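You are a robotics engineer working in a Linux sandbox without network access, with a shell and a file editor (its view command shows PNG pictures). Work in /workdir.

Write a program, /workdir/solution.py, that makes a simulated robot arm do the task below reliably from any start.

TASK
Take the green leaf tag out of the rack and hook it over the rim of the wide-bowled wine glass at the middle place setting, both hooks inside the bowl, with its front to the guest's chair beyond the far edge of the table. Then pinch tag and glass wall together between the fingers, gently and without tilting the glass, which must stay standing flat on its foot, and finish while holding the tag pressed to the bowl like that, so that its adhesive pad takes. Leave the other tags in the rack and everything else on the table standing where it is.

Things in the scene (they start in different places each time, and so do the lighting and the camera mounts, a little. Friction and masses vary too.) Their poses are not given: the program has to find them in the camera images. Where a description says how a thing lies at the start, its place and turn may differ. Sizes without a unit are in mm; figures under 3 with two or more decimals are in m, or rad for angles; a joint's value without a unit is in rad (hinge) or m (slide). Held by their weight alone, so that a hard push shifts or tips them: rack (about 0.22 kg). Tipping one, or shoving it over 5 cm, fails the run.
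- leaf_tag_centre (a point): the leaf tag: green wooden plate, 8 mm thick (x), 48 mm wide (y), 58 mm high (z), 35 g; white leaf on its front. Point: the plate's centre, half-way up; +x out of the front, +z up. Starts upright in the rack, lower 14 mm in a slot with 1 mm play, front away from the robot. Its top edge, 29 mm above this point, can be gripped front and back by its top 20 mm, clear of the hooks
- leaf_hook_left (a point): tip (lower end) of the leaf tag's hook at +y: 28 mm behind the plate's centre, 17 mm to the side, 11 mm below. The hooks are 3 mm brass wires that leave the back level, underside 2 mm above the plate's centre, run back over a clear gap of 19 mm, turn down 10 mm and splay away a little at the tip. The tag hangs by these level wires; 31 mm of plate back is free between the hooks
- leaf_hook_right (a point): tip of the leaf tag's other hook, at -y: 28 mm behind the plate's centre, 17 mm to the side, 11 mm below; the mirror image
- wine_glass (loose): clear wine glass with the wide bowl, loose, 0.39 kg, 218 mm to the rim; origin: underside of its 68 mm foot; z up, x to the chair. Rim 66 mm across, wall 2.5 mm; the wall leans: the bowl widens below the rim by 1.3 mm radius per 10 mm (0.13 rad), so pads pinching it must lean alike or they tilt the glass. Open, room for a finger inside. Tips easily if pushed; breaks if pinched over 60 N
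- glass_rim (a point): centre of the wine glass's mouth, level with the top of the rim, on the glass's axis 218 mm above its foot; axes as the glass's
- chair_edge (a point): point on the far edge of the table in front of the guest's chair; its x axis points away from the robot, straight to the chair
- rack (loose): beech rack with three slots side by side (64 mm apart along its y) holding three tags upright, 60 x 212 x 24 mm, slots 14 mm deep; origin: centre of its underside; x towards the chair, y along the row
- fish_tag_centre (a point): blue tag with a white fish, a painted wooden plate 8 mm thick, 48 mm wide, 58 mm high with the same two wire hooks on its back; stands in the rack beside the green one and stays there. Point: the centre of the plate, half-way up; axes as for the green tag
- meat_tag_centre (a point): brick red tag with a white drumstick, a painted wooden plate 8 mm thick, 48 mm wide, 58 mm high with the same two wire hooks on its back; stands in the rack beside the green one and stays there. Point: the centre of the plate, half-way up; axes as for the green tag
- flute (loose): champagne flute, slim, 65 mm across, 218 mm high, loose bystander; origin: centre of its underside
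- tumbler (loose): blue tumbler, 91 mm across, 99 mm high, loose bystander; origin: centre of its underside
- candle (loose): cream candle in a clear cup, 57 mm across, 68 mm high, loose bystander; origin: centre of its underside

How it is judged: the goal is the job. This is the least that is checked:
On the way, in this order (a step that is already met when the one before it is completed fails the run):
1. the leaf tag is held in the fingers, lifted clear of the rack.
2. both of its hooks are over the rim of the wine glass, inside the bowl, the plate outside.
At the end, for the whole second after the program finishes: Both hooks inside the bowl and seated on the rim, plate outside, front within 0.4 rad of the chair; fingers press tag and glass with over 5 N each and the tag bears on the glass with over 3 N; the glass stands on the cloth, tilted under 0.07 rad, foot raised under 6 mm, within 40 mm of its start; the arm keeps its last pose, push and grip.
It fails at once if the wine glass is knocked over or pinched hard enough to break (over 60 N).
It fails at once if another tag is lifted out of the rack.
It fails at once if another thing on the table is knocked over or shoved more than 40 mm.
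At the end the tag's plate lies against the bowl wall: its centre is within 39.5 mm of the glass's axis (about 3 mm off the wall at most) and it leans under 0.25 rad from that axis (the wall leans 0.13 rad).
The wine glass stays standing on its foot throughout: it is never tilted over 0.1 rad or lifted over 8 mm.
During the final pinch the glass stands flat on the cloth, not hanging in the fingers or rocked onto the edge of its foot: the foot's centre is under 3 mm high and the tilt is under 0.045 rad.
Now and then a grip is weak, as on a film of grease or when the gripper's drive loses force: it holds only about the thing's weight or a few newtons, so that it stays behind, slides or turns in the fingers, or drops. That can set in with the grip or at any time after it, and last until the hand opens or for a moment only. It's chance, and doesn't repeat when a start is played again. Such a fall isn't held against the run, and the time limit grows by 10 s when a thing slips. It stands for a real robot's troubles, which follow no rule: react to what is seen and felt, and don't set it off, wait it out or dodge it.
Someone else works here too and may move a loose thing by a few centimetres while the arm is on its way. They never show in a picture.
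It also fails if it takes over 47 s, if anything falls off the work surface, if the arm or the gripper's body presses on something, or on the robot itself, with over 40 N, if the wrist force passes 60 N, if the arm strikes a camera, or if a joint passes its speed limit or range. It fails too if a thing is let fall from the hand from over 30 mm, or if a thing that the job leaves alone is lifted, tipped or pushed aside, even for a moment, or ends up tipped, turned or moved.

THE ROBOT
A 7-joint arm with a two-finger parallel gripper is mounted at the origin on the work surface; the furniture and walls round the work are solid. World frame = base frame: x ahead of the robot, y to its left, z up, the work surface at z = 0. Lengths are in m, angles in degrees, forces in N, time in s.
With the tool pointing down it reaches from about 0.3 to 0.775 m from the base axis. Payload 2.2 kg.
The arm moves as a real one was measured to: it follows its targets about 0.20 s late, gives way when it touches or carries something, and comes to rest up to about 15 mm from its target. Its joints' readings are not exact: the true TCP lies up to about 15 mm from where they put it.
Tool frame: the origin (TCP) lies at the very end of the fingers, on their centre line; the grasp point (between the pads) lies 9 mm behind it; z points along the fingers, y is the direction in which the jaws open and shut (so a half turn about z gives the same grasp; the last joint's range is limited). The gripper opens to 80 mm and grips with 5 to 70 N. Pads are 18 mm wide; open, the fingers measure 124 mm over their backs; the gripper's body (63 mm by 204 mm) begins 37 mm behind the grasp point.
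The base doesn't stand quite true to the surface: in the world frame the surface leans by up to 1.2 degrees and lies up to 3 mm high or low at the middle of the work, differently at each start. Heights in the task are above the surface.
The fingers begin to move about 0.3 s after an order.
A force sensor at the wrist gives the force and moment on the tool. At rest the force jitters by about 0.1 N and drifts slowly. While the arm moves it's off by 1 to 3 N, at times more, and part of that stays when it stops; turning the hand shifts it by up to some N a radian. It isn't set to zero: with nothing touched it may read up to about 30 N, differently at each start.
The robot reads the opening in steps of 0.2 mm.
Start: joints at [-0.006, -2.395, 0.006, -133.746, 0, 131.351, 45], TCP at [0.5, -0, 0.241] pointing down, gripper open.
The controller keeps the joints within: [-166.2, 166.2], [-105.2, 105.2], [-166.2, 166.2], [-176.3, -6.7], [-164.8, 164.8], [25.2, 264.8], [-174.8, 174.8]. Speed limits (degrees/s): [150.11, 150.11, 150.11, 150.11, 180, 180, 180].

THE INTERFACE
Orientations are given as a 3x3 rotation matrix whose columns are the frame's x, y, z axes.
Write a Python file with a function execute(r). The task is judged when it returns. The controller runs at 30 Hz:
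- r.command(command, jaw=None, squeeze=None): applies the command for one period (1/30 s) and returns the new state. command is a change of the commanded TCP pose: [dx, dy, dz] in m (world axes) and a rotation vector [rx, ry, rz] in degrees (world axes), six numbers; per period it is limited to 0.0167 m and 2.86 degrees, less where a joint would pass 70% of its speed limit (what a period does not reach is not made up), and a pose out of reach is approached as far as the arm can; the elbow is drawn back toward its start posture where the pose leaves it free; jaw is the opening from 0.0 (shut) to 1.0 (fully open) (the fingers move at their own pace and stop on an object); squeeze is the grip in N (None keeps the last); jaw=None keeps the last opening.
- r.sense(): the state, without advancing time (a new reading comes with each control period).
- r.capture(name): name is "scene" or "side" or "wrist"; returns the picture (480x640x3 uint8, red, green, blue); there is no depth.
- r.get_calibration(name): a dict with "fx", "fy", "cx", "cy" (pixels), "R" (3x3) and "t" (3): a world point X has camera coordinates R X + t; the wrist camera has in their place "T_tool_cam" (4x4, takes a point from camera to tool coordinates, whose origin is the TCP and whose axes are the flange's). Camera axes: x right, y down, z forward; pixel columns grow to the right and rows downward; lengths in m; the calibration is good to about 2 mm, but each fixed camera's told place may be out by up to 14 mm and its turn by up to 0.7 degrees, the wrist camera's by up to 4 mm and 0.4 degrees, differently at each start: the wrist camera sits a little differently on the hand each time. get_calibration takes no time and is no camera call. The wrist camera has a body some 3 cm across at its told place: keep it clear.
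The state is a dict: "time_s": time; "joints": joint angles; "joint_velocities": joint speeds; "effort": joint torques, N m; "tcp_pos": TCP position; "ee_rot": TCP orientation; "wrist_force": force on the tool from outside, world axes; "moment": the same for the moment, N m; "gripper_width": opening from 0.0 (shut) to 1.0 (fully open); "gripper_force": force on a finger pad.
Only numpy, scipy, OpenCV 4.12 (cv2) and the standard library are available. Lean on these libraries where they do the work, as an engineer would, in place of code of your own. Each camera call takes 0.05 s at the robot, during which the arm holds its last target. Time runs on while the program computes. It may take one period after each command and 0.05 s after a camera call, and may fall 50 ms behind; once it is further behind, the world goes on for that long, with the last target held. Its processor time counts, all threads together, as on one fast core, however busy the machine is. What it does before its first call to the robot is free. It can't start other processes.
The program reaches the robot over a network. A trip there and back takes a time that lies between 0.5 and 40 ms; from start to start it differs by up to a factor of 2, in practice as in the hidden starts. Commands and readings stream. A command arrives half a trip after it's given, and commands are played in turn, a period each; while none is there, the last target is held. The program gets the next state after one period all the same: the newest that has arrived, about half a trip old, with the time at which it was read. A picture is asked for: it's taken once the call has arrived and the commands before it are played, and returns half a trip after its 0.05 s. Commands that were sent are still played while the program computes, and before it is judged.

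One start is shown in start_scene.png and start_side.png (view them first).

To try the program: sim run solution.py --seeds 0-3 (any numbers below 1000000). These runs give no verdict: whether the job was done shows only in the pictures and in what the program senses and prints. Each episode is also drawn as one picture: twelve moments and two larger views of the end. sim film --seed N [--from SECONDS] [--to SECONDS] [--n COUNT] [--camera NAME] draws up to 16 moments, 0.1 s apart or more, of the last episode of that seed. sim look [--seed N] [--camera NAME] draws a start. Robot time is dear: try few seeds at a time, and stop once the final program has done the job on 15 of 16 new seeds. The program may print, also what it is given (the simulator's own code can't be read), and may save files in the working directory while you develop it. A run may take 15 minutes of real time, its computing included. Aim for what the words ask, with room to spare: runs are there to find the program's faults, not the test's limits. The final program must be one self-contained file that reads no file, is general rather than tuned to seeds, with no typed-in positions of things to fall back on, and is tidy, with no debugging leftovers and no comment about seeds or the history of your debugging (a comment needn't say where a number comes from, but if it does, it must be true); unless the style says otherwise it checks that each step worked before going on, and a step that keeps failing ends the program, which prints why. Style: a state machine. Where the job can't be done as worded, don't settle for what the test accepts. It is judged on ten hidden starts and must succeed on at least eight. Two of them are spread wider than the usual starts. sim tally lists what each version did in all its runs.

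View /workdir/start_scene.png

View /workdir/start_side.png

```bash
cd /workdir; ls -la; sim --help; sim run --help; sim look --help; sim film --help; nproc; python3 -c "import cv2,scipy,numpy;print(cv2.__version__,scipy.__version__,numpy.__version__)"
```

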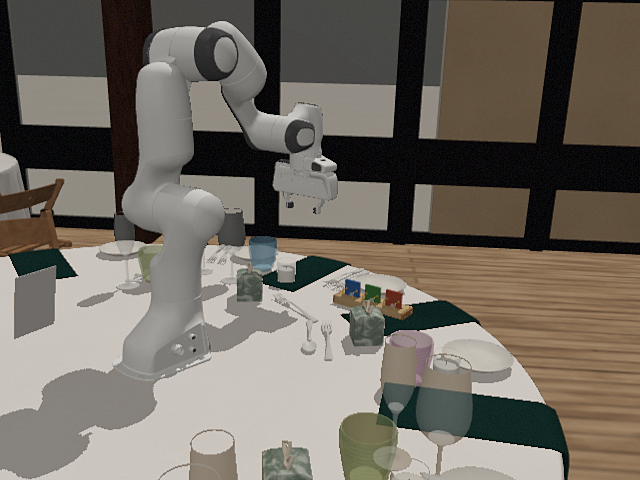

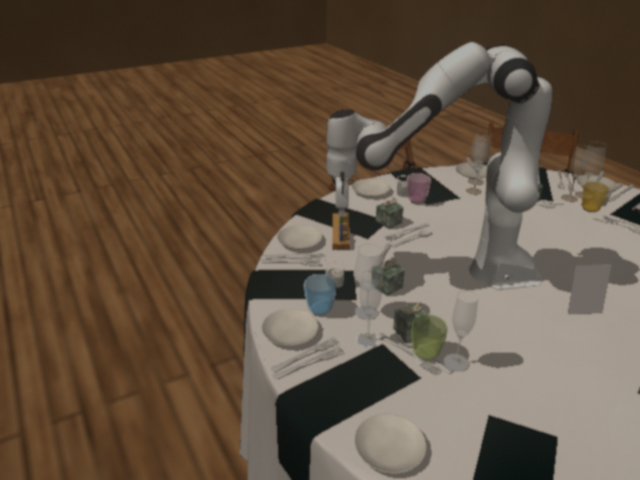

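```text
total 804
drwxr-xr-x  3 agent agent   4096 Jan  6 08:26 .
drwxr-xr-x 23 root  root    4096 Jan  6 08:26 ..
drwxr-xr-x  2 agent agent   4096 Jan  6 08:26 pics
-rw-r--r--  1 agent agent 463330 Jan  1  1970 start_scene.png
-rw-r--r--  1 agent agent 340945 Jan  1  1970 start_side.png
usage: sim [-h] {run,look,film,tally} ...

positional arguments:
  {run,look,film,tally}

options:
  -h, --help            show this help message and exit
usage: sim run [-h] [--seeds SEEDS] [--film] program

positional arguments:
  program

options:
  -h, --help     show this help message and exit
  --seeds SEEDS
  --film
usage: sim look [-h] [--seed SEED] [--camera CAMERA]

options:
  -h, --help       show this help message and exit
  --seed SEED
  --camera CAMERA
usage: sim film [-h] [--seed SEED] [--from START] [--to STOP] [--n N]
                [--camera CAMERA]

options:
  -h, --help       show this help message and exit
  --seed SEED
  --from START
  --to STOP
  --n N
  --camera CAMERA
4
4.12.0 1.16.1 2.3.5
```

```bash
cd /workdir; for s in 0 1 2 3; do for c in scene side wrist; do sim look --seed $s --camera $c; done; done; ls pics
```

```text
picture: /workdir/pics/look_1.png
picture: /workdir/pics/look_2.png
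picture: /workdir/pics/look_3.png
picture: /workdir/pics/look_4.png
picture: /workdir/pics/look_5.png
picture: /workdir/pics/look_6.png
picture: /workdir/pics/look_7.png
picture: /workdir/pics/look_8.png
picture: /workdir/pics/look_9.png
picture: /workdir/pics/look_10.png
picture: /workdir/pics/look_11.png
picture: /workdir/pics/look_12.png
look_1.png
look_10.png
look_11.png
look_12.png
look_2.png
look_3.png
look_4.png
look_5.png
look_6.png
look_7.png
look_8.png
look_9.png
```

```bash
cd /workdir; python3 -c "
import cv2,numpy as np
im=[cv2.imread(f'pics/look_{i}.png') for i in range(1,13)]
print(im[0].shape)
cv2.imwrite('a.png',np.vstack([np.hstack(im[i*3:i*3+3]) for i in range(2)]))
cv2.imwrite('b.png',np.vstack([np.hstack(im[i*3:i*3+3]) for i in range(2,4)]))
"
```

View /workdir/a.png

View /workdir/b.png

```text
(480, 640, 3)
```

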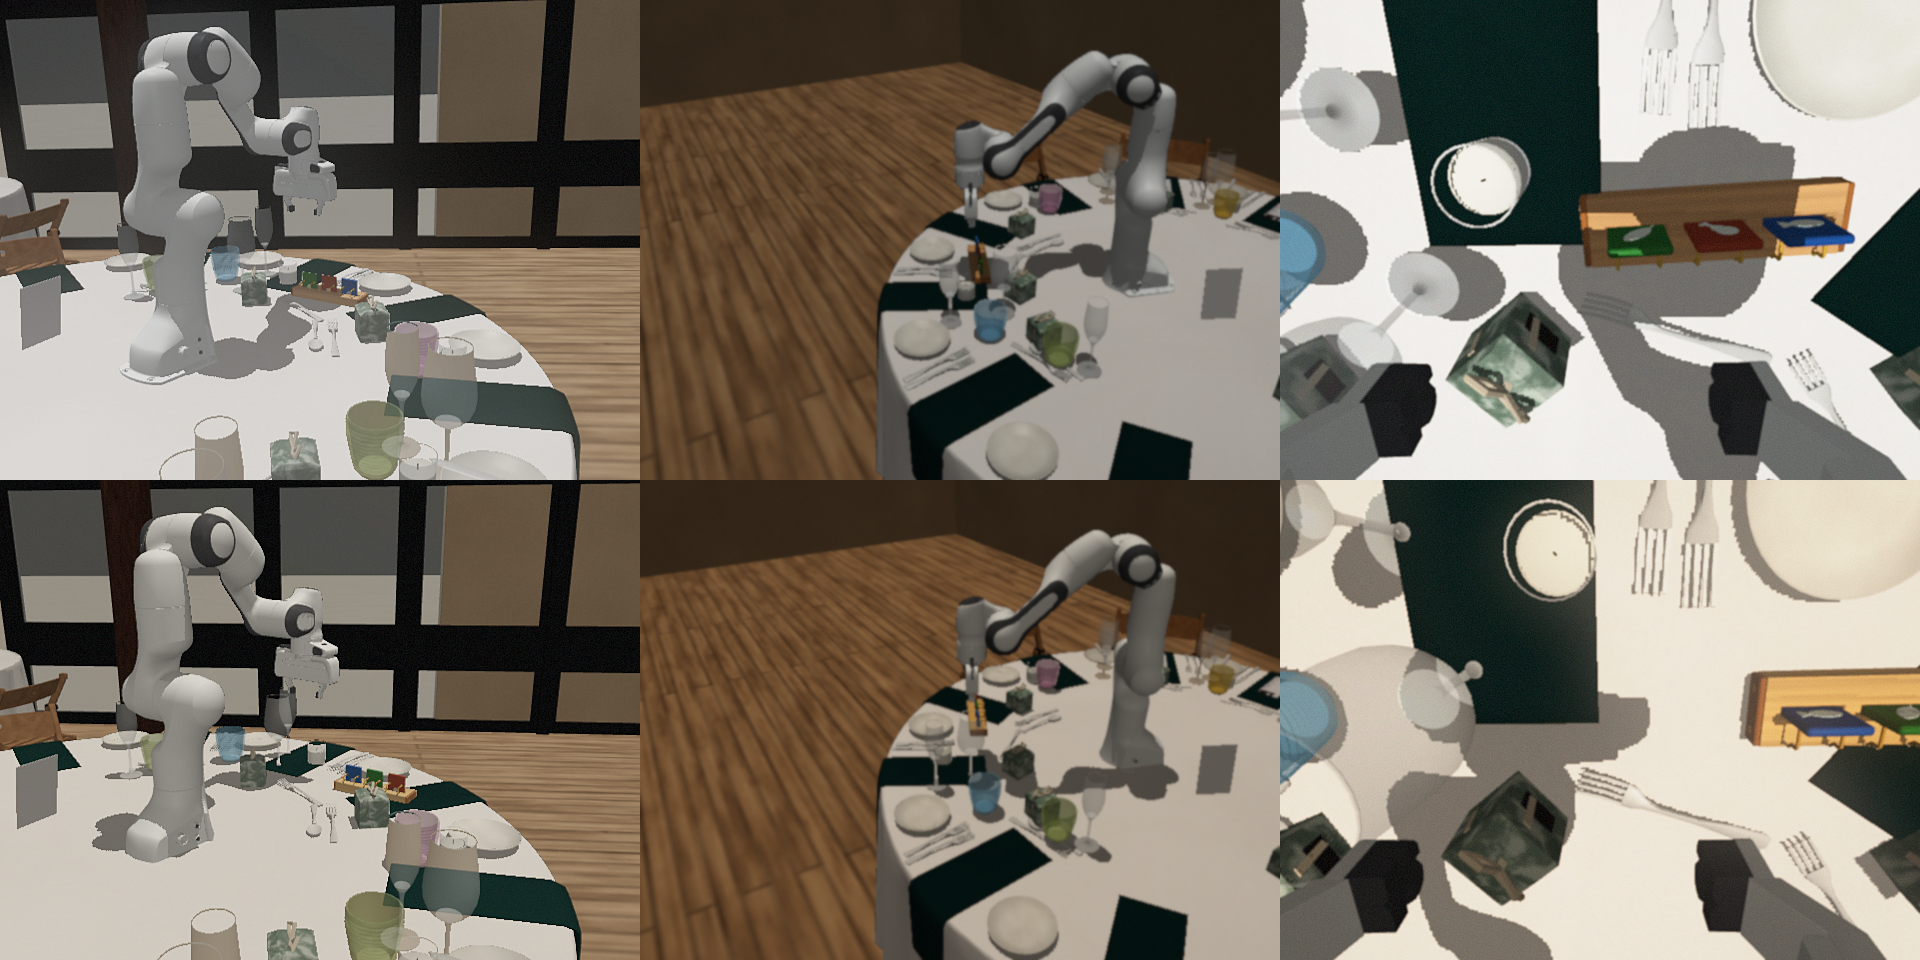

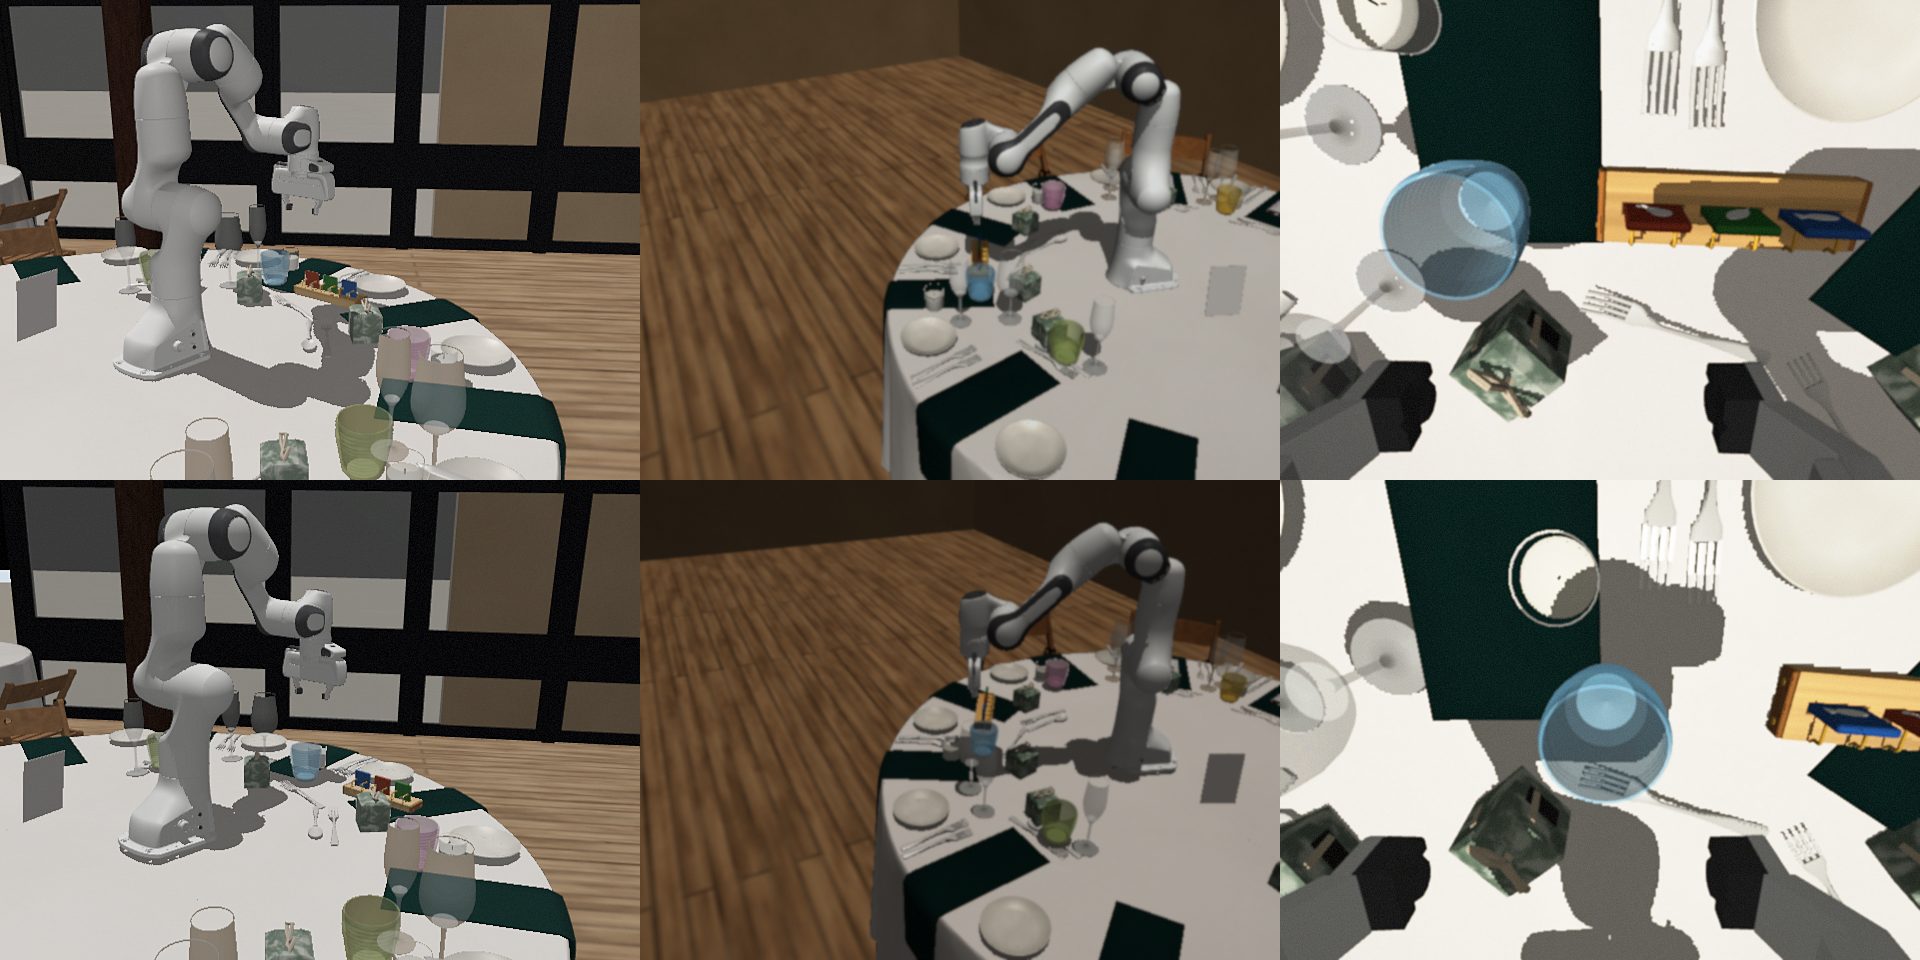

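```bash
mkdir -p /workdir/dev /workdir/data; cd /workdir; cat > dev/explore.py <<'E'
import numpy as np, pickle, time, os
from scipy.spatial.transform import Rotation as Ro
def execute(r):
    np.set_printoptions(precision=4,suppress=True)
    cal={n:r.get_calibration(n) for n in('scene','side','wrist')}
    print(cal)
    s=r.sense(); print(s)
    P=np.array(s['tcp_pos']);R=np.array(s['ee_rot'])
    R0=R.copy()
    log=[];shots=[]
    def step(p,Rn,jaw=None):
        nonlocal P,R
        s=r.command(list(p-P)+list(Ro.from_matrix(Rn@R.T).as_rotvec(degrees=True)),jaw=jaw)
        P=p;R=Rn;log.append((P,R,s));return s
    def move(p,Rn,T,hold=15,jaw=None):
        p=np.array(p,float);p0=P.copy();Ra=R.copy();w=Ro.from_matrix(Rn@Ra.T).as_rotvec();n=int(T*30)
        for i in range(1,n+1):
            u=i/n;u=u*u*(3-2*u);step(p0+u*(p-p0),Ro.from_rotvec(u*w).as_matrix()@Ra,jaw)
        for i in range(hold): s=step(p,Rn)
        print(round(s['time_s'],2),p,'err',1e3*(np.array(s['tcp_pos'])-p),Ro.from_matrix(np.array(s['ee_rot'])@Rn.T).as_rotvec(degrees=True),np.array(s['wrist_force']))
    def shot(all=False):
        d={'s':r.sense(),'wrist':r.capture('wrist')}
        if all: d['scene']=r.capture('scene');d['side']=r.capture('side')
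        shots.append(d)
    shot(True)
    D=np.diag([1.,-1,-1]); Rz=lambda a:Ro.from_euler('z',a,degrees=True).as_matrix()
    move([.48,0,.40],D,1.0);shot()
    move([.46,.17,.40],D,1.0);shot()
    move([.50,.20,.40],Rz(-90)@D,1.6);shot()
    move([.50,.20,.30],Rz(-90)@D,.8);shot()
    move([.50,.15,.27],Rz(-90)@D,.8,jaw=.3);shot()
    move([.50,-.1,.27],Rz(-90)@D,1.2,jaw=.1);shot()
    move([.50,-.1,.16],Rz(-90)@D,.8,jaw=.5);shot(True)
    for d in([.002,0,0],[.004,0,0],[.002,0,0],[0,0,0],[0,.002,0],[0,.002,-.002]):
        move(np.array([.5,-.1,.16])+d,Rz(-90)@D,.2)
    pickle.dump((cal,shots,log),open('/workdir/data/ex_%d.pkl'%len(os.listdir('/workdir/data')),'wb'))
E
sim run dev/explore.py --seeds 0-1; ls data
```

```text
seed 0: ran (17.12 s)
  peaks (forces smoothed over 0.04 s; joint_speed as a share of its limit): {'wrist_N': 1.29, 'joint_speed': 0.47}
  printed:
    {'scene': {'fx': 603.2687446047854, 'fy': 603.2687446047854, 'cx': 314.3408254060724, 'cy': 240.81744110164286, 'R': array([[ 0.5611, -0.8264, -0.047 ],
           [-0.2352, -0.1048, -0.9663],
           [ 0.7937,  0.5532, -0.2532]]), 't': array([-0.3021,  0.2703,  1.3986])}, 'side': {'fx': 567.9264211445413, 'fy': 567.9264211445413, 'cx': 316.3077029083424, 'cy': 239.94506630501058, 'R': array([[-0.9999, -0.0131, -0.0054],
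           [-0.002 ,  0.511 , -0.8596],
           [ 0.0141, -0.8595, -0.511 ]]), 't': array([0.5368, 0.1181, 1.8375])}, 'wrist': {'fx': 384.24914902239783, 'fy': 384.24914902239783, 'cx': 322.7577121702538, 'cy': 239.84997813395327, 'T_tool_cam': array([[-0.001 , -0.9387, -0.3446,  0.0742],
           [ 1.    , -0.0007, -0.0009,  0.0107],
           [ 0.0006, -0.3446,  0.9387, -0.0928],
           [ 0.    ,  0.    ,  0.    ,  1.    ]])}}
    {'time_s': 0.0, 'joints': array([  -0.006 ,   -2.3587,    0.0061, -133.76  ,   -0.    ,  131.3425,
             45.0005]), 'joint_velocities': array([-0.0495, -0.025 , -0.0388,  0.0018,  0.0233,  0.0691,  0.0158]), 'effort': array([ -0.3609, -26.8427,  -0.3231,  20.778 ,   0.4594,   2.2851,
             0.0853]), 'tcp_pos': array([0.4998, 0.    , 0.2408]), 'ee_rot': array([[ 1.   , -0.   , -0.001],
           [-0.   , -1.   , -0.   ],
           [-0.001,  0.   , -1.   ]]), 'wrist_force': array([  7.6873,  14.795 , -24.783 ]), 'moment': array([ 0.2466, -0.2146, -0.0527]), 'gripper_force': 0.0, 'gripper_width': 1.0002857142857142}
    1.71 [0.48 0.   0.4 ] err [ 0.0274 -0.0013 -3.5836] [-0.0014 -0.6094 -0.0008] [  7.8027  15.1495 -25.0043]
    3.29 [0.46 0.17 0.4 ] err [-1.9815 -5.1334 -4.4481] [-0.7615 -0.6837  0.7988] [  7.5843  14.7732 -24.9573]
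    5.47 [0.5 0.2 0.4] err [-2.8194 -1.6883 -4.4883] [ 0.6537 -0.2835  0.7123] [  8.2047  13.5313 -24.8478]
    6.84 [0.5 0.2 0.3] err [-1.2864 -0.4902 -2.906 ] [0.5078 1.4006 0.4819] [  8.1727  13.9476 -25.0103]
    8.22 [0.5  0.15 0.27] err [ 1.3942  2.6101 -4.0148] [ 0.2228  1.3896 -1.1477] [  8.5275  13.5785 -24.6974]
    10.0 [ 0.5  -0.1   0.27] err [-3.8905  2.7689 -2.9529] [ 0.5985  0.8598 -0.944 ] [  8.3666  13.5174 -24.8656]
    11.38 [ 0.5  -0.1   0.16] err [-3.2547 -0.6379 -2.8817] [-0.745   1.1753 -0.5048] [  7.848   13.2557 -25.3607]
    12.3 [ 0.502 -0.1    0.16 ] err [-4.8828  0.0655 -2.9702] [-0.5589  1.0832 -0.486 ] [  8.1442  13.7139 -25.3553]
    13.0 [ 0.504 -0.1    0.16 ] err [-5.7929  0.5134 -2.2847] [-0.4288  0.9411 -0.4652] [  8.6039  13.6459 -25.1164]
    13.7 [ 0.502 -0.1    0.16 ] err [-3.8501  0.3547 -2.3569] [-0.3146  0.9273 -0.523 ] [  8.4     13.6391 -25.0068]
    14.4 [ 0.5  -0.1   0.16] err [-1.9014  0.1751 -2.4017] [-0.2269  0.9157 -0.5735] [  8.4051  13.6126 -25.0605]
    15.1 [ 0.5   -0.098  0.16 ] err [-1.517   0.1554 -2.4285] [-0.1495  0.903  -0.3729] [  8.5224  13.7349 -24.8817]
    15.8 [ 0.5   -0.098  0.158] err [-1.5301  0.1296 -0.4487] [-0.0983  0.8956 -0.3933] [  8.2799  13.4919 -25.0138]
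seed 1: ran (17.12 s)
  peaks (forces smoothed over 0.04 s; joint_speed as a share of its limit): {'wrist_N': 1.3, 'joint_speed': 0.47}
  printed:
    {'scene': {'fx': 603.2687446047854, 'fy': 603.2687446047854, 'cx': 314.3408254060724, 'cy': 240.81744110164286, 'R': array([[ 0.5709, -0.8209, -0.0148],
           [-0.23  , -0.1426, -0.9627],
           [ 0.7882,  0.553 , -0.2702]]), 't': array([-0.3007,  0.2721,  1.3722])}, 'side': {'fx': 567.9264211445413, 'fy': 567.9264211445413, 'cx': 316.3077029083424, 'cy': 239.94506630501058, 'R': array([[-0.9999,  0.0013,  0.0128],
           [-0.0104,  0.5069, -0.862 ],
           [-0.0076, -0.862 , -0.5068]]), 't': array([0.5306, 0.1256, 1.8643])}, 'wrist': {'fx': 384.24914902239783, 'fy': 384.24914902239783, 'cx': 322.7577121702538, 'cy': 239.84997813395327, 'T_tool_cam': array([[-0.001 , -0.9387, -0.3446,  0.0742],
           [ 1.    , -0.0007, -0.0009,  0.0107],
           [ 0.0006, -0.3446,  0.9387, -0.0928],
           [ 0.    ,  0.    ,  0.    ,  1.    ]])}}
    {'time_s': 0.0, 'joints': array([  -0.0057,   -2.3568,    0.0058, -133.7594,    0.0001,  131.343 ,
             45.    ]), 'joint_velocities': array([-0.0388, -0.0083,  0.0032,  0.017 ,  0.0092,  0.0404,  0.0135]), 'effort': array([ -0.0429, -26.4186,   0.0274,  21.0315,   0.5198,   2.3381,
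             0.0836]), 'tcp_pos': array([0.4998, 0.    , 0.2408]), 'ee_rot': array([[ 1.   , -0.   , -0.001],
           [-0.   , -1.   , -0.   ],
           [-0.001,  0.   , -1.   ]]), 'wrist_force': array([  2.2088, -14.0902,  -6.3902]), 'moment': array([-0.0475,  0.0843, -0.2121]), 'gripper_force': 0.0, 'gripper_width': 1.0002857142857142}
    1.71 [0.48 0.   0.4 ] err [ 0.0034 -0.0005 -3.5581] [-0.0013 -0.6127 -0.0004] [  2.4404 -13.9656  -6.5161]
    3.28 [0.46 0.17 0.4 ] err [-1.9604 -5.129  -4.4563] [-0.7608 -0.6826  0.7972] [  2.5186 -13.7464  -6.4837]
    5.47 [0.5 0.2 0.4] err [-2.7988 -1.682  -4.5013] [ 0.6536 -0.2812  0.7122] [  1.1389 -13.6723  -6.0227]
    6.84 [0.5 0.2 0.3] err [-1.2684 -0.4845 -2.912 ] [0.5066 1.4027 0.4818] [  1.3774 -13.578   -6.3097]
    8.22 [0.5  0.15 0.27] err [ 1.4081  2.6133 -3.9969] [ 0.2214  1.3911 -1.1486] [  1.6073 -13.6666  -6.3507]
    10.0 [ 0.5  -0.1   0.27] err [-3.9051  2.765  -2.9215] [ 0.5982  0.859  -0.9455] [  1.3482 -13.6136  -6.6992]
    11.38 [ 0.5  -0.1   0.16] err [-3.2445 -0.6342 -2.8871] [-0.7454  1.1769 -0.5051] [  1.6494 -13.9636  -6.3536]
    12.3 [ 0.502 -0.1    0.16 ] err [-4.8703  0.0713 -2.971 ] [-0.5591  1.0845 -0.4861] [  1.4371 -13.9568  -6.2207]
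    13.0 [ 0.504 -0.1    0.16 ] err [-5.7869  0.5258 -2.2969] [-0.4289  0.9432 -0.4647] [  1.2443 -14.0189  -6.0518]
    13.7 [ 0.502 -0.1    0.16 ] err [-3.8461  0.3645 -2.3667] [-0.315   0.9295 -0.5228] [  1.2256 -13.7719  -6.2158]
    14.4 [ 0.5  -0.1   0.16] err [-1.899   0.1827 -2.4112] [-0.2273  0.9177 -0.5734] [  1.28   -13.5839  -6.0736]
    15.1 [ 0.5   -0.098  0.16 ] err [-1.5165  0.155  -2.4403] [-0.1497  0.9055 -0.3739] [  1.2298 -14.0013  -6.1777]
    15.8 [ 0.5   -0.098  0.158] err [-1.5264  0.1383 -0.4588] [-0.0985  0.8976 -0.3937] [  1.2945 -13.7418  -6.4819]
seed 0 drawn, picture: /workdir/pics/film_2_0.png
seed 1 drawn, picture: /workdir/pics/film_2_1.png
2 run
ex_0.pkl
ex_1.pkl
```

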